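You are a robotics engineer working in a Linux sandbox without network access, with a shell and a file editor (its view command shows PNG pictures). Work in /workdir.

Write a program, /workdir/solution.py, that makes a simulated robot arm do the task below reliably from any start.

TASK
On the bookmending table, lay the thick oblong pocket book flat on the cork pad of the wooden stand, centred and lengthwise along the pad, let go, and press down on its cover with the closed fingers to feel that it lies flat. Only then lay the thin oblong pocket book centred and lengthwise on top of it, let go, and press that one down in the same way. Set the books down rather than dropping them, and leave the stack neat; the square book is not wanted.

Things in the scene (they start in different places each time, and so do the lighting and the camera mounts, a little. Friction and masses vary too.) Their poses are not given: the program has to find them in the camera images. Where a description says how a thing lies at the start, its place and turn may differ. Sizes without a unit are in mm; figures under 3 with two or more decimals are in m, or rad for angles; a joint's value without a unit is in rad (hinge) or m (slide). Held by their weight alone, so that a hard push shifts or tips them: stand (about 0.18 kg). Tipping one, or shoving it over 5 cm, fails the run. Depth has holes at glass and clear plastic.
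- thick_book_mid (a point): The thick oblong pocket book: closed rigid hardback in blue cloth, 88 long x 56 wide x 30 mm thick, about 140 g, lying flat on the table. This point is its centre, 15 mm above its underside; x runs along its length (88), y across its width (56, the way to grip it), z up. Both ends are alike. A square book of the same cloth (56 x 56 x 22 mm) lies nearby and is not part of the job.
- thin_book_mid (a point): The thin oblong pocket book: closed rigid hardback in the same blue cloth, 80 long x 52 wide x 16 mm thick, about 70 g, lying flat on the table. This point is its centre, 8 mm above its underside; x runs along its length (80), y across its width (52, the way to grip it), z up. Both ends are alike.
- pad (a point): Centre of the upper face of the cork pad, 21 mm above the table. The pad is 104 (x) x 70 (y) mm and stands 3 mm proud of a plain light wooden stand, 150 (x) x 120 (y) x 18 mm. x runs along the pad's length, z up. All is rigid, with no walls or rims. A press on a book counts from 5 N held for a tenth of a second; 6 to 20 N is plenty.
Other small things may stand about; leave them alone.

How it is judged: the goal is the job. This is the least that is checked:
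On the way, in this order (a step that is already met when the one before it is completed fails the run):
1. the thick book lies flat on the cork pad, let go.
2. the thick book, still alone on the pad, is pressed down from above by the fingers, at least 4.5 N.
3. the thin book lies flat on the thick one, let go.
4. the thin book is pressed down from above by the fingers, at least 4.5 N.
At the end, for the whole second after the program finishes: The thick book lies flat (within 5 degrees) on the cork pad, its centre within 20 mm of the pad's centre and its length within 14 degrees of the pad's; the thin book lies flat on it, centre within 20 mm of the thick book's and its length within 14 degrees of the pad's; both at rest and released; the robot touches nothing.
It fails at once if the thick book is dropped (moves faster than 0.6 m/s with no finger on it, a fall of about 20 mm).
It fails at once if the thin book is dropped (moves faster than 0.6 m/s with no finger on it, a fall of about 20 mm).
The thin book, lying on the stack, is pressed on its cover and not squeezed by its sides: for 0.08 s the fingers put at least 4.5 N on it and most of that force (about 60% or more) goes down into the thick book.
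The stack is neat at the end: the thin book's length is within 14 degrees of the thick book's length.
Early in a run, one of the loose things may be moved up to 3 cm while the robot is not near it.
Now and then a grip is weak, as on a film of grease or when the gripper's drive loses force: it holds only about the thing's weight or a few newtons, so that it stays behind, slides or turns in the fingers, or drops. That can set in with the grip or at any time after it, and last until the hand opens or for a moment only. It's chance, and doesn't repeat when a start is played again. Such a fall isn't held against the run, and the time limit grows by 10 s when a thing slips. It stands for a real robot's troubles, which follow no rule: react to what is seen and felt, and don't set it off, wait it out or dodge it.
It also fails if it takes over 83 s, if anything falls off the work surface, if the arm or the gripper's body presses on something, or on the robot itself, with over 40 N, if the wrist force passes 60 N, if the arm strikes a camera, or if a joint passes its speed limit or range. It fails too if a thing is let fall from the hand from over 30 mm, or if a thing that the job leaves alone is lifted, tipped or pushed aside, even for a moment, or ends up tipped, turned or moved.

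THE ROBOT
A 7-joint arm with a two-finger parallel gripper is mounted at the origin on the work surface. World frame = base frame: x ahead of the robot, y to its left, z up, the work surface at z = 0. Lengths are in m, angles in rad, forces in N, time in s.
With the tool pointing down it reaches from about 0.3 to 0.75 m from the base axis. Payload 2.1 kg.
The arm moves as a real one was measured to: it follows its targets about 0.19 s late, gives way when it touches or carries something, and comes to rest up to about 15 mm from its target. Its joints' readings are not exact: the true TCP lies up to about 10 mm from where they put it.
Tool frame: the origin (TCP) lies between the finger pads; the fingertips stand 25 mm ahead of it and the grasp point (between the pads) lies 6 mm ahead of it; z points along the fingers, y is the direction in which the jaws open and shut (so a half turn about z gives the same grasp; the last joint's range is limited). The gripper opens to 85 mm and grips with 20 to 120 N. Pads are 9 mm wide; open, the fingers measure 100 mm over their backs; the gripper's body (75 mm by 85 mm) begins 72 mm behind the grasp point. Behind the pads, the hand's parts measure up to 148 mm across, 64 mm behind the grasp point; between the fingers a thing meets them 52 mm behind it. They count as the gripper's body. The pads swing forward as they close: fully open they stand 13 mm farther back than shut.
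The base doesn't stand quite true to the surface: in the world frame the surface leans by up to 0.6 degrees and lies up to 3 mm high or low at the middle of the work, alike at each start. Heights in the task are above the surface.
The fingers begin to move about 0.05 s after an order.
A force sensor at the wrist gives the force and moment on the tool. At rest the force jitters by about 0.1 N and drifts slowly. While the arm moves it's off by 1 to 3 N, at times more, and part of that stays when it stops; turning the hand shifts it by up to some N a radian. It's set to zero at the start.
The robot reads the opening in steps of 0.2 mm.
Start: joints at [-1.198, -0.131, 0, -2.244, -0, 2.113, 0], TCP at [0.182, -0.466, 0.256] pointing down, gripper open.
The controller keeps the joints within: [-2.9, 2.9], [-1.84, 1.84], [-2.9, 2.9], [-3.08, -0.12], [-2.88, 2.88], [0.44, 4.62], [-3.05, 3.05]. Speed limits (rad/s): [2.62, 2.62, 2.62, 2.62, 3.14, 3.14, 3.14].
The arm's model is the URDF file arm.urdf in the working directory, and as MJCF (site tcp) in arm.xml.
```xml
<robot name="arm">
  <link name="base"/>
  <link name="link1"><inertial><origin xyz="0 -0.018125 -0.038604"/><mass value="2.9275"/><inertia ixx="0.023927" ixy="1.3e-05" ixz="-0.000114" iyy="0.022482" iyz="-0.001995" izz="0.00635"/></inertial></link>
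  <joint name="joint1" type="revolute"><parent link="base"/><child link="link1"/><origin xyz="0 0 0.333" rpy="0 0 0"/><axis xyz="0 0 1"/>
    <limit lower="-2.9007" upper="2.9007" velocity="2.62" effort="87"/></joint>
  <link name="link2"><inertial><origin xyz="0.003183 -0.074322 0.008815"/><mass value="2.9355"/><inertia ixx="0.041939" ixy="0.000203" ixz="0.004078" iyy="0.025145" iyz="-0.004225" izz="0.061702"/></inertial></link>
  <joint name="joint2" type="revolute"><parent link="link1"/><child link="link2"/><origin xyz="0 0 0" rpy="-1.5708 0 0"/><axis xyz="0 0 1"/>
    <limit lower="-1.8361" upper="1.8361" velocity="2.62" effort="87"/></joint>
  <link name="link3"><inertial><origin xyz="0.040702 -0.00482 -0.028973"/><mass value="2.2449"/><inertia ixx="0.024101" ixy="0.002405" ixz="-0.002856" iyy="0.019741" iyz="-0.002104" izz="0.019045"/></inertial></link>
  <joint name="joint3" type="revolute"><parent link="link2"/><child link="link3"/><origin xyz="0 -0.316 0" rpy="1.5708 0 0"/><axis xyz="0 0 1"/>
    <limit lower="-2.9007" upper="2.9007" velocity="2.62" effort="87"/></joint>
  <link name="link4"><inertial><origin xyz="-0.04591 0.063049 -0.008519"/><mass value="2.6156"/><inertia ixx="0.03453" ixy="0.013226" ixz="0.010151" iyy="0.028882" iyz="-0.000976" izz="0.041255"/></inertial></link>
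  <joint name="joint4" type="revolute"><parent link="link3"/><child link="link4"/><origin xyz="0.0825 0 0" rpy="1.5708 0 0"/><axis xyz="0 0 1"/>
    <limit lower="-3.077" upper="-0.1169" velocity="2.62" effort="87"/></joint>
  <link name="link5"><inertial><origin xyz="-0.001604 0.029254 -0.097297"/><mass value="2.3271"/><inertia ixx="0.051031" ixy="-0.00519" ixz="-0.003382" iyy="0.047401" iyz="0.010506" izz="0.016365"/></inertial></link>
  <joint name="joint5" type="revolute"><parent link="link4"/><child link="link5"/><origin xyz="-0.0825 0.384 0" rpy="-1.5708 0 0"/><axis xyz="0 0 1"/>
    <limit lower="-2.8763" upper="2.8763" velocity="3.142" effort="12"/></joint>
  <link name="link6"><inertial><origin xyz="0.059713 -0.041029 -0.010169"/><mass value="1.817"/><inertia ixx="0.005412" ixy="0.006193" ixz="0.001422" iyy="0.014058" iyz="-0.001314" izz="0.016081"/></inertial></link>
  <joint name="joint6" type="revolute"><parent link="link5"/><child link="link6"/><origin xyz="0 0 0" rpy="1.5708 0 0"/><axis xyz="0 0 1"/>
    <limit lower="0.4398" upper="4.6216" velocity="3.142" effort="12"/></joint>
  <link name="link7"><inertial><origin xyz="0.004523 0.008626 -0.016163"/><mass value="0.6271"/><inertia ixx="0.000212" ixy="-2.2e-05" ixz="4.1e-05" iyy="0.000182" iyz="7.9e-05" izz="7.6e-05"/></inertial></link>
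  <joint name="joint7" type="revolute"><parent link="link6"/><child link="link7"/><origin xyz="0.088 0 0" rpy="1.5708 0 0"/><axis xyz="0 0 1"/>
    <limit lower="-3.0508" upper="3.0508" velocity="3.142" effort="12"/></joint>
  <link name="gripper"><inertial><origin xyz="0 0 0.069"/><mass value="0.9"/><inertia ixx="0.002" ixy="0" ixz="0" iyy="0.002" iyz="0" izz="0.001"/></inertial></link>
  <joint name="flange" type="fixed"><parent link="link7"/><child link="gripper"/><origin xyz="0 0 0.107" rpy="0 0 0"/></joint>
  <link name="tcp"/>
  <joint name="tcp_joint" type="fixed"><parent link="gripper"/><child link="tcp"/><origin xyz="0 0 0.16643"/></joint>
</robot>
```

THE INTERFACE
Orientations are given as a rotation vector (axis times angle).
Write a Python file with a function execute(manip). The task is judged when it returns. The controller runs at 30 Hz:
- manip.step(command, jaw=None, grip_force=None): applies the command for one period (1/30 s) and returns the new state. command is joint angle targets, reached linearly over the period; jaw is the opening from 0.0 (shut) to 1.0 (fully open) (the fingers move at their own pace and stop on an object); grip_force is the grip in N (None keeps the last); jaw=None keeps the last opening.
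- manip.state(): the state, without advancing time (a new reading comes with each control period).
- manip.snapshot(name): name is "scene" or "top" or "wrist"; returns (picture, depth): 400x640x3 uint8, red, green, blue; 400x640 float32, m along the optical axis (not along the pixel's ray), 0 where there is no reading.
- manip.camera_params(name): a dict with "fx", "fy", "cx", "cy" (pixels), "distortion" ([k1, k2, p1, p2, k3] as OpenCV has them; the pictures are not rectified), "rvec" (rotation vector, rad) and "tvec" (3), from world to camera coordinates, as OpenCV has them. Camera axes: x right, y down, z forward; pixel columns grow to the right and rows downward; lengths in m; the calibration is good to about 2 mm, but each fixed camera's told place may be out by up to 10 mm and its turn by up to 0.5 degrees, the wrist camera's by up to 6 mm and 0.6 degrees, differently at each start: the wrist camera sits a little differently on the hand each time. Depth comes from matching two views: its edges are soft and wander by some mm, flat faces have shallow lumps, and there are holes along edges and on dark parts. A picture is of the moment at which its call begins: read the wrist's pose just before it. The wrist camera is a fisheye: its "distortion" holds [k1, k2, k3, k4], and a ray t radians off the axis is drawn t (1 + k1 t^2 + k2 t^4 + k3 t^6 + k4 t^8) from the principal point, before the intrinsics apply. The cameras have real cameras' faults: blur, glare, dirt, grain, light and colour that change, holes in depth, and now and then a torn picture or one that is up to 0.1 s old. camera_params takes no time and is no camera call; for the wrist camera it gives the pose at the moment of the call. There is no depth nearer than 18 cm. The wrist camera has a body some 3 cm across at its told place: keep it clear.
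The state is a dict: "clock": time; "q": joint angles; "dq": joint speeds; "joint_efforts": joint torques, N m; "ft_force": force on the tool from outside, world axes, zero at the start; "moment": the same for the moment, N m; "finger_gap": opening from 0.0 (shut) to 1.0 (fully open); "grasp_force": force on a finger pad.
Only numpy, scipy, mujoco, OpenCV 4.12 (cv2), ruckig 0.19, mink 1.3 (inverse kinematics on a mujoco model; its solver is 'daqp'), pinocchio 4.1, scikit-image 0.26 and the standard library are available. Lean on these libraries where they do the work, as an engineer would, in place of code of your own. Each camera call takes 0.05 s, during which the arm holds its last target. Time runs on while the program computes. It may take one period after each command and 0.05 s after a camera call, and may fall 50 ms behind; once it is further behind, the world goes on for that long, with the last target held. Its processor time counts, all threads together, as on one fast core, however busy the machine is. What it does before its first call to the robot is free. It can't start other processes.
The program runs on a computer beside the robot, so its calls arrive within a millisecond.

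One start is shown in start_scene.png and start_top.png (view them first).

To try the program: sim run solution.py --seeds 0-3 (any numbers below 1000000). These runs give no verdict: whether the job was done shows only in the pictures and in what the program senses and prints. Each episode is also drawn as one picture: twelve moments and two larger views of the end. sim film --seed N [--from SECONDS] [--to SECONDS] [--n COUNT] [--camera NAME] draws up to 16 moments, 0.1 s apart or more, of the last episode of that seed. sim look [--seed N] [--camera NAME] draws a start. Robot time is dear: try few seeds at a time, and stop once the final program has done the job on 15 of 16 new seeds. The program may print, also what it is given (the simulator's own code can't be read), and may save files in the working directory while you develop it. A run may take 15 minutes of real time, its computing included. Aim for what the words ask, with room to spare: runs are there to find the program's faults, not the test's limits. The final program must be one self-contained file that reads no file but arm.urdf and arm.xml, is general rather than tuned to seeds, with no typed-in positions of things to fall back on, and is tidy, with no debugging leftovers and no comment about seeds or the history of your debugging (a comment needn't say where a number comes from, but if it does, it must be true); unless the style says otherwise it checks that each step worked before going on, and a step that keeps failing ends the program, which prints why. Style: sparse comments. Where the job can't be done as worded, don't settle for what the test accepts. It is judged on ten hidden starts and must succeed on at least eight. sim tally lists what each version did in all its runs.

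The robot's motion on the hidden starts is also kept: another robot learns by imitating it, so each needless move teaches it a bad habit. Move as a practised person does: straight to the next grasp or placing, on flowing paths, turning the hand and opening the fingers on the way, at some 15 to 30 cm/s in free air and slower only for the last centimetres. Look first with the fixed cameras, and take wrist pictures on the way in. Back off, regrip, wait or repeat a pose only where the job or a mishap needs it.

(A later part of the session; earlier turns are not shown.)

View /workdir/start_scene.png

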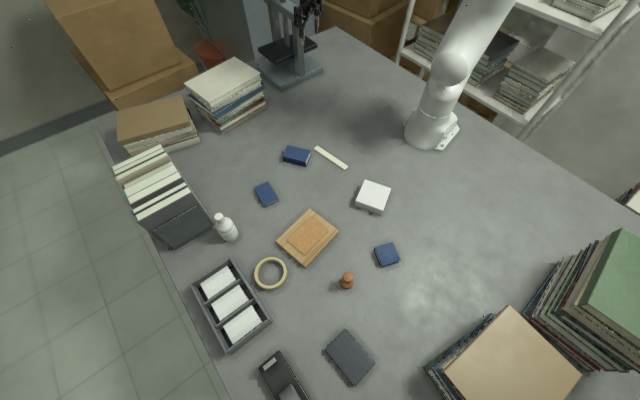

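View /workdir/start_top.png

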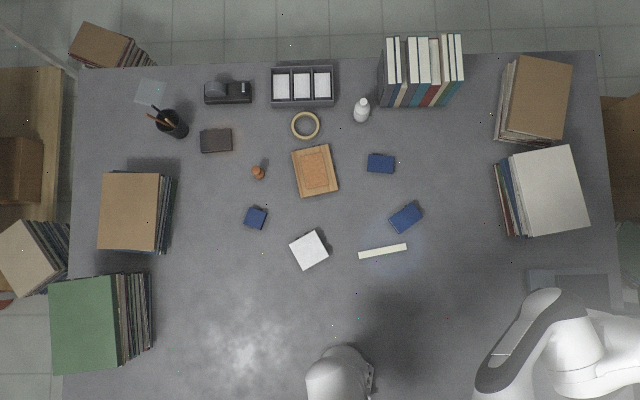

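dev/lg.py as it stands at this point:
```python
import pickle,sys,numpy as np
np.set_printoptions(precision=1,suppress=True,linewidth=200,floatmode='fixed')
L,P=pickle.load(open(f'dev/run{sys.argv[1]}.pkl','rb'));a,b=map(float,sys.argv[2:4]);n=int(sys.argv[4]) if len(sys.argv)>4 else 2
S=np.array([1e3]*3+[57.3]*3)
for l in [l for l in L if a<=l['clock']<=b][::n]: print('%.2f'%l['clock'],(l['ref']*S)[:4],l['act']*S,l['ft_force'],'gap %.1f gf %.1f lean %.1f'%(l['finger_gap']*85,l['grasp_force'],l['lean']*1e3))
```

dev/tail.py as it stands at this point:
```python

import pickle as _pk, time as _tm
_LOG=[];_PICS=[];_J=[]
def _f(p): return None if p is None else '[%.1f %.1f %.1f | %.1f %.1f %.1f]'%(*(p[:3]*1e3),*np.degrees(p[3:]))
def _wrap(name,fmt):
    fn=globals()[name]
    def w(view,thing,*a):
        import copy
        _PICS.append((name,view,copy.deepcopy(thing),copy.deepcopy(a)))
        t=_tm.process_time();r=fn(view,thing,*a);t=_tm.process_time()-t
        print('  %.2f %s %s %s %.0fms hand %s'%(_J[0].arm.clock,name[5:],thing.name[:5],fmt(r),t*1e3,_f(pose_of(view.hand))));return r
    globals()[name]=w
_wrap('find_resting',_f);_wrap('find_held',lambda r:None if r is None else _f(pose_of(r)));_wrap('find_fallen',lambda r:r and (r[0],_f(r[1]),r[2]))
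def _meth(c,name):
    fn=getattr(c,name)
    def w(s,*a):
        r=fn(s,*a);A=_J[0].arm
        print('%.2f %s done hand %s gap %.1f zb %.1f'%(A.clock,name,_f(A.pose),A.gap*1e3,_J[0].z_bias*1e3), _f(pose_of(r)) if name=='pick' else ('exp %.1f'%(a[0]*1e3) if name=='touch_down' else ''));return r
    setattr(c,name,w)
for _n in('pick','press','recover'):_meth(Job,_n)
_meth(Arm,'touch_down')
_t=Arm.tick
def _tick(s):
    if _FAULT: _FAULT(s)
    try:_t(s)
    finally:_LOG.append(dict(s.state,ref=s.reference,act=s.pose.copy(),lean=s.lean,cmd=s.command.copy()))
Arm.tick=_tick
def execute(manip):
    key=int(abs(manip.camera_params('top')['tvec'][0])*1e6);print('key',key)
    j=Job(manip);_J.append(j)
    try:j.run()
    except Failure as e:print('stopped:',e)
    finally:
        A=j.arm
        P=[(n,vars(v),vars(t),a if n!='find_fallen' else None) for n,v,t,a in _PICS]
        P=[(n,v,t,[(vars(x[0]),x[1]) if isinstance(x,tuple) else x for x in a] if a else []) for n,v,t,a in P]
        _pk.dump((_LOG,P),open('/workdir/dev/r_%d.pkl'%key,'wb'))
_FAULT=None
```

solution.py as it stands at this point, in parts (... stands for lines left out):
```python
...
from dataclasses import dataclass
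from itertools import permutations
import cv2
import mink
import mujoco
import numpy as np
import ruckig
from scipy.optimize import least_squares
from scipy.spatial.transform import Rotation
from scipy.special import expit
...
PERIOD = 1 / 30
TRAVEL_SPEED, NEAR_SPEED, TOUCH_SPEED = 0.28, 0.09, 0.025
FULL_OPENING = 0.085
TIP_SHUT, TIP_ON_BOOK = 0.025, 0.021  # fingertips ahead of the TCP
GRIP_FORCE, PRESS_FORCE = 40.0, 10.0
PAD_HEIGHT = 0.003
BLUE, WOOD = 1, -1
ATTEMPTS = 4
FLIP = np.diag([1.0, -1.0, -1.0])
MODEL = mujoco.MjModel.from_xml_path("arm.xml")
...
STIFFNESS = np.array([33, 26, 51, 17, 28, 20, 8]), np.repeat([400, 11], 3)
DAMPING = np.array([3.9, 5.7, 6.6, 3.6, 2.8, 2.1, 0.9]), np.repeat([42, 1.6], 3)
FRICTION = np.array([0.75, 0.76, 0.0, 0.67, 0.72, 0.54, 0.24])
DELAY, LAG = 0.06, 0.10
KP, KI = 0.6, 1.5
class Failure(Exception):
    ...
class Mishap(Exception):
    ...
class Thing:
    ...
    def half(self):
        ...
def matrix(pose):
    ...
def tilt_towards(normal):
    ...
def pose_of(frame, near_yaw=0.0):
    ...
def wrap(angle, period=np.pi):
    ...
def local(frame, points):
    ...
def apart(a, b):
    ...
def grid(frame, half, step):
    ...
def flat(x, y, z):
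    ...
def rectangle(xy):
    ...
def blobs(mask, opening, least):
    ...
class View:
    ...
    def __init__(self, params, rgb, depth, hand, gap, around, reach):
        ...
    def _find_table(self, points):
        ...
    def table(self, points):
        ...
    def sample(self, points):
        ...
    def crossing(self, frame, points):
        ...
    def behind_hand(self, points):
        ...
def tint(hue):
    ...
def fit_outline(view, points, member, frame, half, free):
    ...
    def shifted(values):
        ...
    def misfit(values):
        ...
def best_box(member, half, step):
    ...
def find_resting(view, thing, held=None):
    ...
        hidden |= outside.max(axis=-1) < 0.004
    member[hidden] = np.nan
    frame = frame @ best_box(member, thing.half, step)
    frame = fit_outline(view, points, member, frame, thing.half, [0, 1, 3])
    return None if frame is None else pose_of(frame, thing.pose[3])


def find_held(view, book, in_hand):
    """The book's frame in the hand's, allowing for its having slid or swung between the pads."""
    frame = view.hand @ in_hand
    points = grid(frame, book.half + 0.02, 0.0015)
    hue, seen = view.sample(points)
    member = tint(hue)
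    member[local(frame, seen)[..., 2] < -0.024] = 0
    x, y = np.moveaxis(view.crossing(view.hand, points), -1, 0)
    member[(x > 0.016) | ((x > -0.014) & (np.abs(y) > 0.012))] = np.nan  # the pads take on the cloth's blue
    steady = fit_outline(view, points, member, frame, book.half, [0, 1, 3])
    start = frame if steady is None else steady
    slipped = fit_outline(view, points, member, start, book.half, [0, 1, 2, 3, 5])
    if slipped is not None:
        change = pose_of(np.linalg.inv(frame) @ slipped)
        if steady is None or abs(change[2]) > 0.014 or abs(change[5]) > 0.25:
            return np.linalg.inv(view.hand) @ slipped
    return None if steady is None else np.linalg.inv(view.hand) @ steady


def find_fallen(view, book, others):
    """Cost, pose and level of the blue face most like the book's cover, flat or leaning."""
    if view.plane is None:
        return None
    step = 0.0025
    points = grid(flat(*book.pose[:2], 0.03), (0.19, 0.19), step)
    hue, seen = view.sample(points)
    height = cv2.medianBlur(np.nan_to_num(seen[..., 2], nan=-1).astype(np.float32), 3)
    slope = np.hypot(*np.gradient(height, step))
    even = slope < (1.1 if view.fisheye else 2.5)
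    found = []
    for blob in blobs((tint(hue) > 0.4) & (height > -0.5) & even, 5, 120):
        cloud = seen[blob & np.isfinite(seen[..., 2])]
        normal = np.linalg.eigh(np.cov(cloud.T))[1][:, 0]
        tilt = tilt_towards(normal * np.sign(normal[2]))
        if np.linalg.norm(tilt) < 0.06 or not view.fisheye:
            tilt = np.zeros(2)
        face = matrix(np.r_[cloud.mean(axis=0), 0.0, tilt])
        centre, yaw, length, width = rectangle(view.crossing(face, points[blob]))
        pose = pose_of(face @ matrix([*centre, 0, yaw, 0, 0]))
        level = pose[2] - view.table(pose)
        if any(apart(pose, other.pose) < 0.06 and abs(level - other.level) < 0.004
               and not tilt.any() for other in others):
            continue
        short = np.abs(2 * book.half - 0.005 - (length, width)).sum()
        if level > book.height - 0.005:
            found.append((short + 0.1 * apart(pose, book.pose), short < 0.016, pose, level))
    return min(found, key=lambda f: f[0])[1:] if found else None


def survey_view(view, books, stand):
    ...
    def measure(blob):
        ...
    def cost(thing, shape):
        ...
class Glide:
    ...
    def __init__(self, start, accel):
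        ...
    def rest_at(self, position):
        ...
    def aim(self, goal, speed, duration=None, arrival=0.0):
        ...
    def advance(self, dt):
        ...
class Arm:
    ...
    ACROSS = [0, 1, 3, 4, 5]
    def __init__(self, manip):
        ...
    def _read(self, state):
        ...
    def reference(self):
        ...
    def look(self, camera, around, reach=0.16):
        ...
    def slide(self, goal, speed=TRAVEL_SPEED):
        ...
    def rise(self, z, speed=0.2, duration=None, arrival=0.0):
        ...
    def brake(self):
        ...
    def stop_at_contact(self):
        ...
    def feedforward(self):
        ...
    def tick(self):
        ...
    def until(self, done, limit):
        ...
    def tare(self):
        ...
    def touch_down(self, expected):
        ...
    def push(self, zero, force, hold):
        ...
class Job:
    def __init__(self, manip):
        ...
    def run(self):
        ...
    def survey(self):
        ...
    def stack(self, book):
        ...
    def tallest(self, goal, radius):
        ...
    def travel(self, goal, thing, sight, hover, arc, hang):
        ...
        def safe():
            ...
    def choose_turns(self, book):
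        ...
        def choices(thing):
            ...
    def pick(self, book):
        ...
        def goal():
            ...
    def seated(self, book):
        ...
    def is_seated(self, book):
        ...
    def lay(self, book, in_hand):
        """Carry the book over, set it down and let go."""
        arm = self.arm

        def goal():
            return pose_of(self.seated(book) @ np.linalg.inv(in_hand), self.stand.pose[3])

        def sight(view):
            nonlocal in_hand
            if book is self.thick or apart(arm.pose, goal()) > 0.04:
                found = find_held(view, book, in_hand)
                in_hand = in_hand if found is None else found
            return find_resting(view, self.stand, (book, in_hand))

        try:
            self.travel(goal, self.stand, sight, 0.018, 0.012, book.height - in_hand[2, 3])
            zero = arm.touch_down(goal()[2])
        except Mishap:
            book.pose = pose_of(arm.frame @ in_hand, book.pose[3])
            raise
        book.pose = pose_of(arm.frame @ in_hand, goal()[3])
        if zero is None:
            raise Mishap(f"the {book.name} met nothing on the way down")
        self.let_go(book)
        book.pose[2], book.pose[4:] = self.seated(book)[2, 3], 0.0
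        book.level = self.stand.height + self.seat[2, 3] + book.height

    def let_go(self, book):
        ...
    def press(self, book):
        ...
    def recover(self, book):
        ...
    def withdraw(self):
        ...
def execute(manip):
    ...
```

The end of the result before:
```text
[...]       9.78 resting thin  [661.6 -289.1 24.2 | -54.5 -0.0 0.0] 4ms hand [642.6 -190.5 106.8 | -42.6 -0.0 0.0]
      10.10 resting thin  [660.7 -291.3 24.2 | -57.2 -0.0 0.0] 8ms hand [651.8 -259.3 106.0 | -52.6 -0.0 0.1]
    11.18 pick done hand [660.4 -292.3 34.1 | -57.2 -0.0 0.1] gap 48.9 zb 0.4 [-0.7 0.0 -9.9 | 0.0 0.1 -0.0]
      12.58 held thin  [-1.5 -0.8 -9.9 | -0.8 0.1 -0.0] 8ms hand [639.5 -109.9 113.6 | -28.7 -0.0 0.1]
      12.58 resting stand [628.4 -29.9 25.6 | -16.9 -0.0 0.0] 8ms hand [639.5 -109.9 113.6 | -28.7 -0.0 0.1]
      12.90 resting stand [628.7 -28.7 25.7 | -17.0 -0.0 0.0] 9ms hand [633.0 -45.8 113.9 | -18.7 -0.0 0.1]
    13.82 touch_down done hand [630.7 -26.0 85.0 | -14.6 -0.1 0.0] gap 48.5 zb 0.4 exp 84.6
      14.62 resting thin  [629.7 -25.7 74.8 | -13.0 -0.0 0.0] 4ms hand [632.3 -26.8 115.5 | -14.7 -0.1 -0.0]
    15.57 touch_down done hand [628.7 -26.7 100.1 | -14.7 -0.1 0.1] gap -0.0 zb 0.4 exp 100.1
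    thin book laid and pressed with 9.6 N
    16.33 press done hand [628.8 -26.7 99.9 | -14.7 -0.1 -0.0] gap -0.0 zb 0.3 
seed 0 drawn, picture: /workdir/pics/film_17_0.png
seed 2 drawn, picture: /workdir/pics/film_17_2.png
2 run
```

```bash
cd /workdir; cat > dev/p2.py <<'E'
s=open('solution.py').read()
def rep(a,b):
    global s
    assert s.count(a)==1,(s.count(a),a);s=s.replace(a,b)
a=s.index('def find_held');b=s.index('def find_fallen')
s=s[:a]+'''def find_held(view, book, in_hand, slipped=False):
    """The book's frame in the hand's. Its height and pitch are rough, so only fitted after a slip."""
    frame = view.hand @ in_hand
    points = grid(frame, book.half + 0.02, 0.0015)
    hue, seen = view.sample(points)
    member = tint(hue)
    member[local(frame, seen)[..., 2] < -0.024] = 0
    x, y = np.moveaxis(view.crossing(view.hand, points), -1, 0)
    member[(x > 0.016) | ((x > -0.014) & (np.abs(y) > 0.012))] = np.nan  # the pads take on the blue
    steady = None if slipped else fit_outline(view, points, member, frame, book.half, [0, 1, 3])
    if steady is not None:
        change = pose_of(np.linalg.inv(frame) @ steady)
        change[np.abs(change) < [0.004, 0.001, 1, 0.055, 1, 1]] = 0.0
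        return in_hand @ matrix(change)
    for _ in range(2):
        frame = fit_outline(view, points, member, frame, book.half, [0, 1, 2, 3, 5])
        if frame is None:
            return None
    return np.linalg.inv(view.hand) @ frame


'''+s[b:]
rep('''            if book is self.thick or apart(arm.pose, goal()) > 0.04:
''','''            if apart(arm.pose, goal()) > 0.04:
''')
rep('''        try:
            self.travel(goal, self.stand, sight, 0.018, 0.012, book.height - in_hand[2, 3])
            zero = arm.touch_down(goal()[2])
''','''        def set_down():
            self.travel(goal, self.stand, sight, 0.018, 0.012, book.height - in_hand[2, 3])
            return arm.touch_down(goal()[2])

        try:
            zero = set_down()
            if zero is not None and arm.pose[2] > goal()[2] + 0.007:
                found = find_held(arm.look("wrist", self.stand.pose), book, in_hand, slipped=True)
                if found is not None and abs(pose_of(found)[5]) > 0.2:
                    print(f"the {book.name} has turned in the fingers: levelling it")
                    in_hand = found
                    zero = set_down()
''')
open('solution.py','w').write(s)
E
python3 dev/p2.py; sed -i 's/def w(view,thing,\*a):/def w(view,thing,*a,**k):/; s/r=fn(view,thing,\*a);/r=fn(view,thing,*a,**k);/' dev/tail.py;  python3 dev/lg.py 2 0 17 3
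```

View /workdir/pics/film_17_2.png

```text
0.13 [ 182.2 -464.8  254.6  -68.6] [ 181.8 -465.0  255.0  -68.6    0.2    0.1] [-0.0 -0.1 -0.1] gap 85.0 gf 0.0 lean 0.0
0.23 [ 185.0 -463.2  251.2  -68.1] [ 181.9 -464.5  254.4  -68.6    0.2    0.1] [-0.4 -0.5  0.6] gap 78.0 gf 0.0 lean 0.0
0.33 [ 192.7 -459.0  242.2  -66.8] [ 184.4 -461.8  249.8  -68.2    0.4    0.2] [-0.9 -0.6  0.5] gap 78.0 gf 0.0 lean 0.0
0.43 [ 206.0 -451.7  228.1  -64.5] [ 192.2 -457.4  240.1  -67.1    0.4    0.2] [-1.1 -1.0 -0.4] gap 78.0 gf 0.0 lean 0.0
0.53 [ 224.6 -441.4  212.2  -61.3] [ 205.3 -450.7  226.9  -64.8    0.3    0.1] [-0.5 -0.9  0.5] gap 78.0 gf 0.0 lean 0.0
0.63 [ 247.5 -428.8  196.2  -57.4] [ 223.4 -440.5  212.1  -61.6    0.2    0.1] [-1.7  0.5 -0.2] gap 78.0 gf 0.0 lean 0.0
0.73 [ 272.0 -415.3  180.2  -53.3] [ 245.4 -427.4  196.4  -57.6    0.1    0.1] [-0.3 -0.9 -0.0] gap 78.0 gf 0.0 lean 0.0
0.83 [ 296.5 -401.8  164.1  -49.1] [ 269.6 -413.3  180.3  -53.4    0.1    0.1] [-0.3 -0.9  0.5] gap 78.0 gf 0.0 lean 0.0
0.93 [ 321.1 -388.2  148.1  -44.9] [ 294.8 -399.3  164.0  -49.1    0.1    0.1] [-0.6 -0.8  0.0] gap 78.0 gf 0.0 lean 0.0
1.03 [ 345.6 -374.7  132.5  -40.7] [ 319.5 -385.3  147.3  -44.9    0.1    0.1] [ 0.5 -0.3  0.6] gap 78.0 gf 0.0 lean 0.0
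1.13 [ 370.1 -361.2  119.9  -36.5] [ 343.0 -371.0  131.1  -40.8    0.1    0.1] [-0.2 -0.8  0.4] gap 78.0 gf 0.0 lean 0.0
1.23 [ 394.7 -347.7  113.0  -32.3] [ 367.7 -358.7  119.3  -36.6    0.1    0.1] [-1.0 -0.7 -0.5] gap 78.0 gf 0.0 lean 0.0
1.33 [ 418.9 -334.3  111.1  -28.2] [ 393.3 -347.0  112.9  -32.4    0.1    0.1] [ 0.1 -1.1 -2.2] gap 78.0 gf 0.0 lean 0.0
1.48 [ 449.6 -317.7  111.0  -23.1] [ 429.9 -329.3  109.0  -26.5   -0.0   -0.0] [ 2.2  0.2 -1.5] gap 78.0 gf 0.0 lean 0.0
1.58 [ 463.6 -312.2  109.7  -21.5] [ 448.2 -319.2  108.0  -23.3    0.0    0.0] [ 0.2  1.4 -0.1] gap 78.0 gf 0.0 lean 0.0
1.68 [ 472.2 -311.9  104.5  -21.1] [ 463.4 -313.0  107.1  -21.5    0.0    0.1] [ 0.4  0.6 -0.2] gap 78.0 gf 0.0 lean 0.0
1.83 [ 477.8 -317.4   91.7  -20.5] [ 477.1 -312.5  100.5  -20.7    0.0    0.1] [ 1.4  0.5 -0.2] gap 78.0 gf 0.0 lean 0.0
1.93 [ 479.9 -320.9   84.7  -19.9] [ 480.0 -316.0   93.6  -20.5    0.1    0.1] [-0.5  0.2  0.0] gap 78.0 gf 0.0 lean 0.0
2.03 [ 482.0 -321.4   81.6  -19.3] [ 481.1 -320.1   86.5  -20.0    0.0    0.1] [ 0.1 -0.3 -0.3] gap 78.0 gf 0.0 lean 0.0
2.13 [ 484.1 -319.9   80.2  -18.7] [ 482.0 -321.5   81.2  -19.4    0.1    0.1] [-0.1  0.1 -0.4] gap 78.0 gf 0.0 lean 0.0
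2.23 [ 485.1 -318.9   77.3  -18.4] [ 483.2 -321.3   77.6  -18.8    0.1    0.2] [-0.3  0.4 -0.1] gap 78.0 gf 0.0 lean 0.0
2.33 [ 485.1 -318.9   70.1  -18.4] [ 484.5 -320.8   74.2  -18.4    0.1    0.2] [ 0.1 -0.0  0.7] gap 78.0 gf 0.0 lean 0.0
2.43 [ 485.1 -318.9   59.6  -18.4] [ 485.8 -320.0   68.7  -18.3    0.1    0.1] [-0.4 -0.0  0.3] gap 78.0 gf 0.0 lean 0.0
2.53 [ 485.1 -318.9   48.7  -18.4] [ 486.9 -319.4   61.1  -18.2   -0.0   -0.0] [0.2 0.3 0.4] gap 78.0 gf 0.0 lean 0.0
2.63 [ 485.1 -318.9   39.7  -18.4] [ 486.8 -319.1   51.4  -18.2   -0.1   -0.1] [ 0.2 -0.9  0.3] gap 78.0 gf 0.0 lean 0.0
2.73 [ 485.1 -318.9   35.4  -18.4] [ 486.0 -318.6   41.8  -18.2   -0.0   -0.0] [ 0.7  0.4 -1.3] gap 78.0 gf 0.0 lean 0.0
2.83 [ 485.1 -318.9   34.7  -18.4] [ 485.3 -318.2   35.3  -18.2    0.0    0.1] [-0.6  0.4 -1.0] gap 78.0 gf 0.0 lean 0.0
2.93 [ 485.1 -318.9   34.7  -18.4] [ 484.9 -317.9   32.2  -18.2    0.1    0.1] [-0.1  0.3 -1.0] gap 67.1 gf 0.0 lean 0.0
3.03 [ 485.1 -318.9   34.7  -18.4] [ 485.2 -318.0   32.2  -18.2    0.0    0.1] [-0.2  0.0 -1.0] gap 53.7 gf 43.0 lean 0.0
3.13 [ 485.1 -318.9   35.3  -18.4] [ 485.9 -318.5   33.0  -18.2   -0.0   -0.0] [ 0.1 -0.2 -1.9] gap 53.5 gf 42.2 lean 0.0
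3.23 [ 485.1 -318.9   39.0  -18.4] [ 485.9 -318.6   33.1  -18.2   -0.0   -0.0] [-0.1 -0.5 -2.2] gap 53.5 gf 42.2 lean 0.0
3.33 [ 485.1 -318.9   48.3  -18.4] [ 485.9 -318.5   35.3  -18.2   -0.0   -0.0] [ 0.4 -0.4 -2.5] gap 53.5 gf 42.2 lean 0.0
3.43 [ 485.1 -318.9   60.7  -18.4] [ 485.7 -318.4   42.6  -18.2    0.0    0.1] [-0.1  0.3 -2.6] gap 53.5 gf 42.2 lean 0.0
3.53 [ 485.6 -317.8   73.1  -18.4] [ 485.7 -318.4   54.4  -18.2    0.1    0.1] [ 1.1  0.2 -1.9] gap 53.5 gf 42.2 lean 0.0
3.63 [ 487.9 -313.1   82.1  -18.3] [ 486.0 -318.2   68.0  -18.3    0.1    0.1] [-0.4 -0.8 -1.4] gap 53.5 gf 42.2 lean 0.0
3.73 [ 492.8 -303.0   85.8  -18.2] [ 488.0 -315.1   79.6  -18.4    0.0    0.0] [-0.8 -1.5 -0.9] gap 53.5 gf 42.3 lean 0.0
3.83 [ 500.4 -287.4   86.3  -18.1] [ 492.9 -306.5   86.1  -18.4   -0.1   -0.1] [-1.1 -0.9 -0.4] gap 53.5 gf 42.3 lean 0.0
3.93 [ 510.6 -266.5   86.3  -17.9] [ 500.2 -290.8   87.8  -18.2   -0.1   -0.1] [ 0.3 -0.9 -0.9] gap 53.5 gf 42.3 lean 0.0
4.03 [ 522.5 -242.2   86.3  -17.6] [ 509.1 -268.3   86.7  -17.9    0.0    0.1] [ 1.2 -1.2 -2.3] gap 53.5 gf 42.2 lean 0.0
4.13 [ 534.7 -217.0   86.3  -17.4] [ 519.9 -242.6   85.3  -17.7    0.1    0.3] [-0.6 -0.8 -2.2] gap 53.5 gf 42.2 lean 0.0
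4.23 [ 547.0 -191.8   86.3  -17.1] [ 531.5 -216.3   85.3  -17.4    0.1    0.2] [-0.2  0.1 -1.9] gap 53.5 gf 42.2 lean 0.0
4.33 [ 559.3 -166.6   86.3  -16.9] [ 543.7 -190.6   86.4  -17.2    0.0    0.1] [ 0.8  0.3 -2.0] gap 53.5 gf 42.2 lean 0.0
4.43 [ 571.5 -141.4   86.3  -16.7] [ 557.1 -166.1   87.8  -16.9   -0.0   -0.1] [-0.5 -0.0 -1.6] gap 53.5 gf 42.3 lean 0.0
4.53 [ 583.8 -116.3   86.3  -16.4] [ 570.2 -141.8   88.1  -16.7   -0.0   -0.0] [-1.2 -0.1 -0.8] gap 53.5 gf 42.3 lean 0.0
4.68 [600.3 -81.6  86.3 -16.2] [ 588.4 -105.5   86.6  -16.4    0.0    0.1] [-0.1 -0.3 -0.5] gap 53.5 gf 42.2 lean 0.0
4.78 [608.4 -61.6  86.3 -16.2] [598.3 -84.4  85.3 -16.2   0.0   0.1] [ 0.4  0.0 -2.0] gap 53.5 gf 42.3 lean 0.0
4.88 [616.0 -46.1  86.3 -16.2] [607.2 -64.4  85.0 -16.3   0.0   0.1] [ 0.9 -0.3 -1.3] gap 53.5 gf 42.3 lean 0.0
5.03 [625.8 -33.1  86.3 -16.1] [620.0 -40.1  86.0 -16.3  -0.0   0.1] [-0.2  1.3 -2.6] gap 53.5 gf 42.3 lean 0.0
5.13 [628.2 -29.7  85.8 -16.0] [625.9 -31.4  86.5 -16.2  -0.0   0.1] [ 0.3  0.3 -1.8] gap 53.5 gf 42.3 lean 0.0
5.23 [628.0 -28.1  82.1 -15.9] [628.8 -28.1  85.8 -16.0  -0.0   0.1] [ 0.7  0.5 -0.9] gap 53.5 gf 42.3 lean 0.0
5.33 [627.9 -27.9  75.0 -15.9] [628.3 -28.0  81.8 -16.0  -0.0   0.2] [-0.1 -0.1 -1.6] gap 53.5 gf 42.3 lean 0.0
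5.43 [627.9 -27.9  67.6 -15.9] [628.4 -28.2  75.5 -16.0  -0.0   0.3] [-0.2  0.6 -1.2] gap 53.5 gf 42.3 lean 0.0
5.53 [627.9 -27.9  63.0 -15.9] [628.6 -28.2  69.1 -16.0  -0.0   0.2] [-0.6  0.2 -1.9] gap 53.5 gf 42.3 lean 0.0
5.63 [627.9 -27.9  60.4 -15.9] [628.2 -28.1  63.9 -16.0  -0.0   0.1] [-0.2  0.0 -1.6] gap 53.5 gf 42.3 lean 0.0
5.73 [627.9 -27.9  58.0 -15.9] [627.8 -28.1  59.9 -16.0  -0.0   0.2] [ 0.3 -0.5 -1.4] gap 53.5 gf 42.3 lean 0.0
5.83 [627.9 -27.9  55.5 -15.9] [627.7 -28.1  56.8 -16.0  -0.0   0.2] [ 0.0 -0.1 -1.4] gap 53.5 gf 42.3 lean 0.0
5.93 [627.9 -27.9  55.4 -15.9] [627.9 -28.1  55.4 -16.0  -0.0   0.2] [-0.1 -0.3 -0.3] gap 53.5 gf 42.2 lean 0.0
6.03 [627.9 -27.9  55.4 -15.9] [628.4 -28.1  55.3 -16.0  -0.0   0.1] [-0.3  0.4  0.6] gap 64.4 gf 0.0 lean 0.0
6.13 [627.9 -27.9  55.9 -15.9] [628.6 -28.1  55.5 -16.0  -0.0   0.0] [0.0 0.2 0.2] gap 71.9 gf 0.0 lean 0.0
6.23 [627.9 -27.9  59.7 -15.9] [628.8 -28.2  55.9 -16.0  -0.0  -0.0] [ 0.1  0.0 -0.5] gap 71.9 gf 0.0 lean 0.0
6.33 [627.9 -27.9  68.7 -15.9] [629.4 -28.2  59.4 -16.0  -0.0  -0.1] [ 0.4  0.0 -1.1] gap 71.9 gf 0.0 lean 0.0
6.43 [627.9 -27.9  80.4 -15.9] [629.2 -28.2  67.5 -16.0  -0.0  -0.1] [ 0.3 -0.1 -0.8] gap 71.9 gf 0.0 lean 0.0
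6.53 [627.9 -27.9  91.6 -15.9] [628.4 -28.1  78.4 -16.0  -0.0  -0.0] [ 1.5 -0.5 -0.2] gap 71.9 gf 0.0 lean 0.0
6.63 [627.9 -27.9  99.1 -15.9] [627.9 -28.1  89.9 -16.0  -0.0   0.0] [-0.8 -0.5  0.1] gap 71.9 gf 0.0 lean 0.0
6.73 [627.9 -28.7 101.5 -15.9] [628.7 -28.2  98.9 -16.0  -0.0   0.0] [ 0.9  0.1 -0.1] gap 61.2 gf 0.0 lean 0.0
6.88 [628.1 -29.0 101.7 -15.9] [630.0 -28.2 104.2 -15.9  -0.0  -0.2] [ 0.3 -0.1  0.5] gap 38.8 gf 0.0 lean 0.0
6.98 [628.4 -28.3 101.7 -15.9] [629.8 -28.2 104.2 -15.9  -0.0  -0.1] [0.1 0.0 0.2] gap 23.8 gf 0.0 lean 0.0
7.08 [628.4 -28.3 100.4 -15.9] [629.8 -28.2 104.2 -15.9  -0.0  -0.1] [-0.1  0.1  0.4] gap 8.9 gf 0.0 lean 0.0
7.18 [628.4 -28.3  96.3 -15.9] [629.3 -28.2 102.6 -15.9  -0.0   0.0] [-0.3  0.0  0.8] gap 0.0 gf 0.0 lean 0.0
7.28 [628.4 -28.3  91.9 -15.9] [628.9 -28.2  98.7 -15.9  -0.0   0.1] [-0.3 -0.3  0.7] gap 0.0 gf 0.0 lean 0.0
7.38 [628.4 -28.3  89.2 -15.9] [628.5 -28.2  94.2 -15.9  -0.0   0.0] [ 0.0  0.3 -0.2] gap 0.0 gf 0.0 lean 0.0
7.48 [628.4 -28.3  86.7 -15.9] [628.0 -28.1  90.4 -15.9  -0.0   0.0] [-0.1  0.0 -0.2] gap 0.0 gf 0.0 lean 0.0
7.58 [628.4 -28.3  84.2 -15.9] [627.7 -28.2  87.1 -15.9  -0.0   0.1] [ 0.2 -0.1  0.3] gap 0.0 gf 0.0 lean 0.0
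7.68 [628.4 -28.3  81.7 -15.9] [627.8 -28.2  84.5 -15.9  -0.0   0.1] [ 0.0 -0.7 -0.1] gap 0.0 gf 0.0 lean 0.0
7.78 [628.4 -28.3  84.0 -15.9] [628.0 -28.2  84.1 -15.9  -0.0   0.0] [-1.6 -0.1  4.7] gap -0.0 gf 2.5 lean 5.4
7.88 [628.4 -28.3  84.0 -15.9] [628.0 -28.1  84.1 -15.9  -0.0   0.0] [-1.6 -0.2  4.5] gap -0.0 gf 2.4 lean 8.7
7.98 [628.4 -28.3  84.0 -15.9] [628.0 -28.1  84.1 -15.9  -0.0   0.0] [-1.6 -0.0  4.9] gap -0.0 gf 2.6 lean 12.0
8.08 [628.4 -28.3  84.0 -15.9] [628.0 -28.2  83.9 -15.9  -0.0   0.0] [-2.5  0.2  7.5] gap -0.0 gf 3.8 lean 14.5
8.18 [628.4 -28.3  84.0 -15.9] [628.0 -28.2  83.8 -15.9  -0.0  -0.0] [-2.9 -0.2  8.8] gap -0.0 gf 4.5 lean 15.8
8.28 [628.4 -28.3  84.0 -15.9] [628.0 -28.2  83.8 -15.9  -0.0  -0.0] [-3.0  0.2  9.4] gap -0.0 gf 4.8 lean 16.4
8.38 [628.4 -28.3  84.0 -15.9] [628.0 -28.1  83.8 -15.9  -0.0  -0.0] [-3.4 -0.0  9.8] gap -0.0 gf 4.9 lean 16.8
8.48 [628.4 -28.3  83.9 -15.9] [628.0 -28.2  83.8 -15.9  -0.0  -0.0] [-2.5 -0.1 10.7] gap 1.4 gf 5.6 lean 10.6
8.58 [628.4 -28.3  86.3 -15.9] [629.2 -28.2  84.3 -15.9  -0.0  -0.2] [-0.2 -0.4  3.4] gap 15.8 gf 1.9 lean 1.6
8.68 [628.4 -28.3  92.3 -15.9] [629.0 -28.2  84.8 -15.9  -0.0  -0.2] [ 0.1 -0.1 -0.8] gap 30.7 gf 0.0 lean 0.0
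8.78 [628.4 -28.3  99.4 -15.9] [628.2 -28.2  88.5 -15.9  -0.0   0.0] [-0.1 -0.5 -0.9] gap 45.8 gf 0.0 lean 0.0
8.88 [628.5 -29.4 104.4 -16.0] [628.8 -28.2  95.4 -15.9  -0.0   0.1] [-0.1  0.1 -0.2] gap 60.6 gf 0.0 lean 0.0
8.98 [629.0 -34.1 105.6 -16.8] [630.4 -29.4 102.4 -16.0  -0.0   0.0] [0.0 0.5 0.6] gap 73.7 gf 0.0 lean 0.0
9.08 [630.0 -44.2 105.7 -18.5] [631.7 -34.9 106.3 -16.5  -0.0  -0.1] [0.2 0.7 0.3] gap 74.1 gf 0.0 lean 0.0
9.18 [631.6 -59.8 105.7 -21.1] [632.0 -45.4 107.6 -18.0  -0.0  -0.1] [ 0.8  0.9 -0.8] gap 74.1 gf 0.0 lean 0.0
9.28 [633.7 -80.9 105.7 -24.6] [631.3 -60.7 107.8 -20.7  -0.0  -0.1] [ 0.1  0.1 -0.0] gap 74.1 gf 0.0 lean 0.0
9.38 [ 636.3 -106.6  105.7  -28.9] [631.7 -81.0 107.4 -24.2  -0.0  -0.0] [-0.6  0.6  0.4] gap 74.1 gf 0.0 lean 0.0
9.48 [ 639.1 -134.3  105.7  -33.5] [ 633.7 -105.8  107.1  -28.6   -0.0   -0.0] [-0.4  0.8 -0.7] gap 74.1 gf 0.0 lean 0.0
9.58 [ 641.9 -162.2  105.7  -38.1] [ 636.7 -133.3  107.0  -33.2   -0.0   -0.0] [ 1.0 -0.4 -0.9] gap 74.1 gf 0.0 lean 0.0
9.68 [ 644.7 -190.0  105.7  -42.7] [ 639.7 -162.0  106.9  -37.9   -0.0   -0.0] [ 1.2 -1.0 -0.6] gap 74.1 gf 0.0 lean 0.0
9.78 [ 647.4 -216.0  105.7  -47.1] [ 642.6 -190.5  106.8  -42.6   -0.0    0.0] [-0.7 -1.2 -0.3] gap 74.1 gf 0.0 lean 0.0
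9.93 [ 651.3 -248.9  105.7  -51.8] [ 646.5 -227.1  106.4  -48.6   -0.0    0.0] [-0.4 -1.2 -0.4] gap 74.1 gf 0.0 lean 0.0
10.03 [ 654.0 -266.8  105.1  -53.0] [ 649.5 -246.8  106.2  -51.6   -0.0    0.1] [-0.5  0.7  0.7] gap 74.1 gf 0.0 lean 0.0
10.18 [ 657.8 -283.6   97.6  -53.9] [ 654.8 -272.8  104.3  -53.4   -0.0    0.1] [-0.5 -1.7  0.4] gap 74.1 gf 0.0 lean 0.0
10.28 [ 658.9 -288.3   88.2  -55.1] [ 657.9 -284.1   98.7  -53.9   -0.0   -0.0] [ 0.7 -1.2  0.7] gap 74.1 gf 0.0 lean 0.0
10.38 [ 659.8 -290.1   78.6  -56.5] [ 658.8 -289.8   90.0  -55.0    0.0    0.1] [-0.3 -0.3  0.6] gap 74.1 gf 0.0 lean 0.0
10.48 [ 660.6 -291.2   69.9  -57.1] [ 659.5 -291.8   80.1  -56.4    0.0    0.2] [-0.5 -0.4 -0.1] gap 74.1 gf 0.0 lean 0.0
10.58 [ 660.7 -291.3   59.5  -57.2] [ 660.2 -292.2   69.9  -57.1    0.0    0.2] [ 0.7 -0.4  0.2] gap 74.1 gf 0.0 lean 0.0
10.68 [ 660.7 -291.3   48.6  -57.2] [ 660.6 -292.4   59.0  -57.2    0.0    0.1] [ 0.3  0.3 -0.5] gap 74.1 gf 0.0 lean 0.0
10.78 [ 660.7 -291.3   39.6  -57.2] [ 660.7 -292.4   48.7  -57.2   -0.0    0.1] [-0.1 -0.3 -0.2] gap 74.1 gf 0.0 lean 0.0
10.88 [ 660.7 -291.3   35.3  -57.2] [ 660.5 -292.4   40.7  -57.2   -0.0    0.1] [-0.6 -0.7 -0.5] gap 74.1 gf 0.0 lean 0.0
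10.98 [ 660.7 -291.3   34.5  -57.2] [ 660.3 -292.2   36.3  -57.2    0.0    0.1] [ 0.3 -0.2 -0.3] gap 74.1 gf 0.0 lean 0.0
11.08 [ 660.7 -291.3   34.5  -57.2] [ 660.2 -292.2   34.4  -57.2    0.0    0.1] [ 0.1 -0.5 -0.0] gap 63.2 gf 0.0 lean 0.0
11.18 [ 660.7 -291.3   34.5  -57.2] [ 660.4 -292.3   34.1  -57.2   -0.0    0.1] [-1.0  0.3  0.3] gap 48.9 gf 43.9 lean 0.0
11.28 [ 660.7 -291.3   35.1  -57.2] [ 661.3 -292.7   35.0  -57.2   -0.1   -0.1] [-0.3  0.1 -0.3] gap 48.5 gf 41.3 lean 0.0
11.38 [ 660.7 -291.3   38.9  -57.2] [ 661.3 -292.7   35.0  -57.2   -0.1   -0.1] [-0.2 -0.3 -0.7] gap 48.5 gf 41.3 lean 0.0
11.48 [ 660.7 -291.3   48.6  -57.2] [ 661.4 -292.8   36.7  -57.2   -0.1   -0.1] [-0.0 -0.3 -1.6] gap 48.5 gf 41.3 lean 0.0
11.58 [ 660.7 -290.8   63.6  -57.1] [ 661.4 -292.7   43.6  -57.2   -0.1   -0.0] [ 0.5 -0.3 -3.1] gap 48.5 gf 41.3 lean 0.0
11.68 [ 660.3 -287.6   80.7  -56.6] [ 661.3 -292.0   57.2  -57.1   -0.0    0.0] [-0.4 -1.0 -2.2] gap 48.5 gf 41.3 lean 0.0
11.78 [ 659.3 -279.3   96.7  -55.3] [ 661.6 -287.6   75.6  -56.7   -0.0    0.0] [ 0.1 -1.1 -0.3] gap 48.5 gf 41.3 lean 0.0
11.88 [ 657.6 -265.6  108.4  -53.1] [ 661.6 -278.4   94.4  -55.4   -0.1   -0.0] [ 0.6 -1.8 -0.1] gap 48.5 gf 41.3 lean 0.0
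11.98 [ 655.3 -246.3  113.9  -50.0] [ 660.7 -264.9  108.4  -53.2   -0.1   -0.2] [-0.0 -0.5  1.4] gap 48.5 gf 41.4 lean 0.0
12.08 [ 652.4 -221.9  115.1  -46.2] [ 656.6 -246.1  115.1  -50.2   -0.0    0.0] [ 0.5 -0.1 -0.2] gap 48.5 gf 41.4 lean 0.0
12.18 [ 649.1 -194.6  115.1  -41.9] [ 652.1 -222.8  116.3  -46.3    0.0    0.1] [ 1.3 -0.5 -0.2] gap 48.5 gf 41.4 lean 0.0
12.28 [ 645.7 -166.8  115.1  -37.5] [ 648.3 -196.1  114.9  -42.0   -0.0    0.1] [-0.1 -1.2  0.1] gap 48.5 gf 41.4 lean 0.0
12.38 [ 642.4 -139.0  115.1  -33.1] [ 645.1 -167.4  113.3  -37.5   -0.0    0.1] [-0.4  0.1 -0.5] gap 48.5 gf 41.3 lean 0.0
12.48 [ 639.1 -111.2  115.1  -28.7] [ 642.2 -138.2  112.8  -33.1   -0.0    0.1] [ 0.7 -1.7 -1.2] gap 48.5 gf 41.3 lean 0.0
12.58 [635.9 -85.0 115.1 -24.6] [ 639.5 -109.9  113.6  -28.7   -0.0    0.1] [ 0.3 -0.6 -1.7] gap 48.5 gf 41.4 lean 0.0
12.73 [633.2 -54.1 114.9 -20.0] [635.2 -74.1 115.3 -23.0  -0.0   0.1] [ 1.0  0.2 -0.3] gap 48.5 gf 41.4 lean 0.0
12.83 [632.4 -40.4 112.7 -18.1] [633.6 -56.3 115.3 -20.1  -0.0   0.1] [0.1 1.1 0.5] gap 48.5 gf 41.4 lean 0.0
12.98 [631.4 -29.9 105.5 -15.5] [632.1 -35.1 111.0 -17.1  -0.0   0.1] [ 0.4 -0.2 -0.9] gap 48.5 gf 41.4 lean 0.0
13.08 [631.0 -27.9 102.5 -14.7] [631.1 -27.5 107.8 -15.6  -0.0   0.1] [ 0.1  0.7 -1.1] gap 48.5 gf 41.4 lean 0.0
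13.18 [630.6 -27.3 100.6 -14.6] [630.6 -25.0 105.4 -14.6  -0.0   0.0] [-0.0  0.1 -0.9] gap 48.5 gf 41.4 lean 0.0
13.28 [630.6 -27.3  97.0 -14.6] [630.3 -25.4 102.1 -14.6  -0.0   0.0] [ 0.2  0.5 -0.4] gap 48.5 gf 41.4 lean 0.0
13.38 [630.6 -27.3  92.8 -14.6] [630.4 -25.9  97.3 -14.6  -0.1   0.1] [ 0.0 -0.6 -1.1] gap 48.5 gf 41.4 lean 0.0
13.48 [630.6 -27.3  90.0 -14.6] [630.6 -26.0  93.0 -14.6  -0.1   0.1] [-0.1 -0.0 -0.8] gap 48.5 gf 41.4 lean 0.0
13.58 [630.6 -27.3  87.5 -14.6] [630.7 -26.0  90.3 -14.6  -0.1   0.1] [-0.2 -0.3 -1.1] gap 48.5 gf 41.4 lean 0.0
13.68 [630.6 -27.3  85.0 -14.6] [630.7 -26.0  88.0 -14.6  -0.1   0.0] [ 0.5  0.1 -0.8] gap 48.5 gf 41.4 lean 0.0
13.78 [630.6 -27.3  82.5 -14.6] [630.7 -26.1  85.7 -14.6  -0.1   0.0] [ 0.4 -0.1 -0.9] gap 48.5 gf 41.4 lean 0.0
13.88 [630.6 -27.3  85.0 -14.6] [630.9 -26.1  85.0 -14.6  -0.1  -0.0] [ 0.4  0.1 -0.2] gap 49.9 gf 10.8 lean 0.0
13.98 [630.6 -27.3  85.0 -14.6] [630.9 -26.2  84.6 -14.6  -0.1  -0.0] [ 0.3 -0.0 -0.1] gap 64.4 gf 0.0 lean 0.0
14.08 [630.6 -27.3  85.6 -14.6] [630.9 -26.4  84.6 -14.6  -0.1  -0.0] [ 0.3 -0.0  0.0] gap 67.9 gf 0.0 lean 0.0
14.18 [630.6 -27.3  89.3 -14.6] [631.0 -26.5  84.9 -14.6  -0.1  -0.1] [ 0.3 -0.0 -0.7] gap 67.9 gf 0.0 lean 0.0
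14.28 [630.6 -27.3  97.4 -14.6] [631.3 -26.6  88.2 -14.6  -0.1  -0.2] [-0.1  0.1 -1.1] gap 67.9 gf 0.0 lean 0.0
14.38 [630.6 -27.3 106.9 -14.6] [631.2 -26.6  95.4 -14.6  -0.1  -0.1] [ 0.3 -0.2 -0.9] gap 67.9 gf 0.0 lean 0.0
14.48 [630.6 -27.3 114.5 -14.6] [631.6 -26.7 104.9 -14.6  -0.1   0.0] [-0.3 -0.4  0.3] gap 67.9 gf 0.0 lean 0.0
14.58 [630.2 -27.1 117.7 -14.6] [632.2 -26.8 113.4 -14.7  -0.1  -0.0] [-0.2  0.8  0.3] gap 62.0 gf 0.0 lean 0.0
14.73 [629.2 -26.2 118.1 -14.6] [632.1 -26.8 119.5 -14.7  -0.1  -0.2] [0.1 0.0 0.2] gap 39.8 gf 0.0 lean 0.0
14.83 [629.7 -25.7 118.1 -14.6] [631.4 -26.7 119.9 -14.7  -0.1  -0.2] [ 0.1  0.0 -0.5] gap 24.8 gf 0.0 lean 0.0
14.93 [629.7 -25.7 116.8 -14.6] [631.3 -26.8 119.8 -14.7  -0.1  -0.2] [ 0.1  0.1 -0.4] gap 9.9 gf 0.0 lean 0.0
15.03 [629.7 -25.7 112.7 -14.6] [630.8 -26.7 118.4 -14.7  -0.1  -0.1] [-0.1 -0.3  0.4] gap 0.0 gf 0.0 lean 0.0
15.13 [629.7 -25.7 108.3 -14.6] [629.6 -26.7 114.7 -14.7  -0.1   0.1] [-0.2  0.0  0.5] gap 0.0 gf 0.0 lean 0.0
15.23 [629.7 -25.7 105.5 -14.6] [628.8 -26.6 110.7 -14.7  -0.1   0.1] [ 0.1 -0.1  0.2] gap 0.0 gf 0.0 lean 0.0
15.33 [629.7 -25.7 103.0 -14.6] [628.3 -26.7 107.1 -14.7  -0.1   0.1] [-0.3  0.5  0.4] gap 0.0 gf 0.0 lean 0.0
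15.43 [629.7 -25.7 100.5 -14.6] [628.4 -26.7 103.8 -14.7  -0.1   0.1] [ 0.2 -0.0  0.5] gap 0.0 gf 0.0 lean 0.0
15.53 [629.7 -25.7  98.0 -14.6] [628.6 -26.7 100.9 -14.7  -0.1   0.1] [-0.4  0.0  0.1] gap 0.0 gf 0.0 lean 0.0
15.63 [629.7 -25.7 100.1 -14.6] [628.8 -26.7 100.1 -14.7  -0.1   0.0] [-1.9  0.5  5.5] gap -0.0 gf 2.6 lean 4.4
15.73 [629.7 -25.7 100.1 -14.6] [628.8 -26.7 100.1 -14.7  -0.1   0.0] [-1.7  0.2  5.4] gap -0.0 gf 2.4 lean 7.3
15.83 [629.7 -25.7 100.1 -14.6] [628.8 -26.7 100.1 -14.7  -0.1   0.0] [-1.7  0.2  5.2] gap -0.0 gf 2.4 lean 10.3
15.93 [629.7 -25.7 100.1 -14.6] [628.8 -26.7 100.0 -14.7  -0.1   0.0] [-2.2  0.4  6.3] gap -0.0 gf 2.9 lean 13.2
16.03 [629.7 -25.7 100.1 -14.6] [628.8 -26.7 100.0 -14.7  -0.1   0.0] [-2.8  0.3  8.2] gap -0.0 gf 3.9 lean 15.2
16.13 [629.7 -25.7 100.1 -14.6] [628.8 -26.7  99.9 -14.7  -0.1  -0.0] [-3.1  0.3  9.1] gap -0.0 gf 4.4 lean 16.2
16.23 [629.7 -25.7 100.1 -14.6] [628.8 -26.7  99.8 -14.7  -0.1  -0.0] [-3.2  0.4  9.7] gap -0.0 gf 4.6 lean 16.7
16.33 [629.7 -25.7 100.1 -14.6] [628.8 -26.7  99.9 -14.7  -0.1  -0.0] [-3.4  0.5  9.8] gap -0.0 gf 4.7 lean 17.0
16.43 [629.7 -25.7 100.4 -14.6] [628.8 -26.7  99.8 -14.7  -0.1  -0.0] [-3.2  0.2  9.7] gap -0.0 gf 4.7 lean 7.7
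16.53 [629.7 -25.7 104.2 -14.6] [629.0 -26.7 100.3 -14.7  -0.1  -0.1] [-0.8  0.0  1.7] gap -0.0 gf 0.8 lean 0.0
16.63 [629.7 -25.7 113.7 -14.6] [629.5 -26.7 102.5 -14.7  -0.1  -0.1] [-0.7  0.3 -1.0] gap 0.0 gf 0.0 lean 0.0
16.73 [629.7 -25.7 127.1 -14.6] [630.3 -26.7 110.5 -14.7  -0.1   0.0] [-0.6 -0.7 -0.8] gap 0.0 gf 0.0 lean 0.0
16.83 [629.7 -25.7 141.1 -14.6] [631.1 -26.7 123.6 -14.7  -0.1   0.1] [ 0.2 -0.1 -0.2] gap 0.0 gf 0.0 lean 0.0
16.93 [629.7 -25.7 152.5 -14.6] [631.6 -26.6 138.7 -14.7  -0.1   0.0] [-0.2 -0.7  0.7] gap 0.0 gf 0.0 lean 0.0
```

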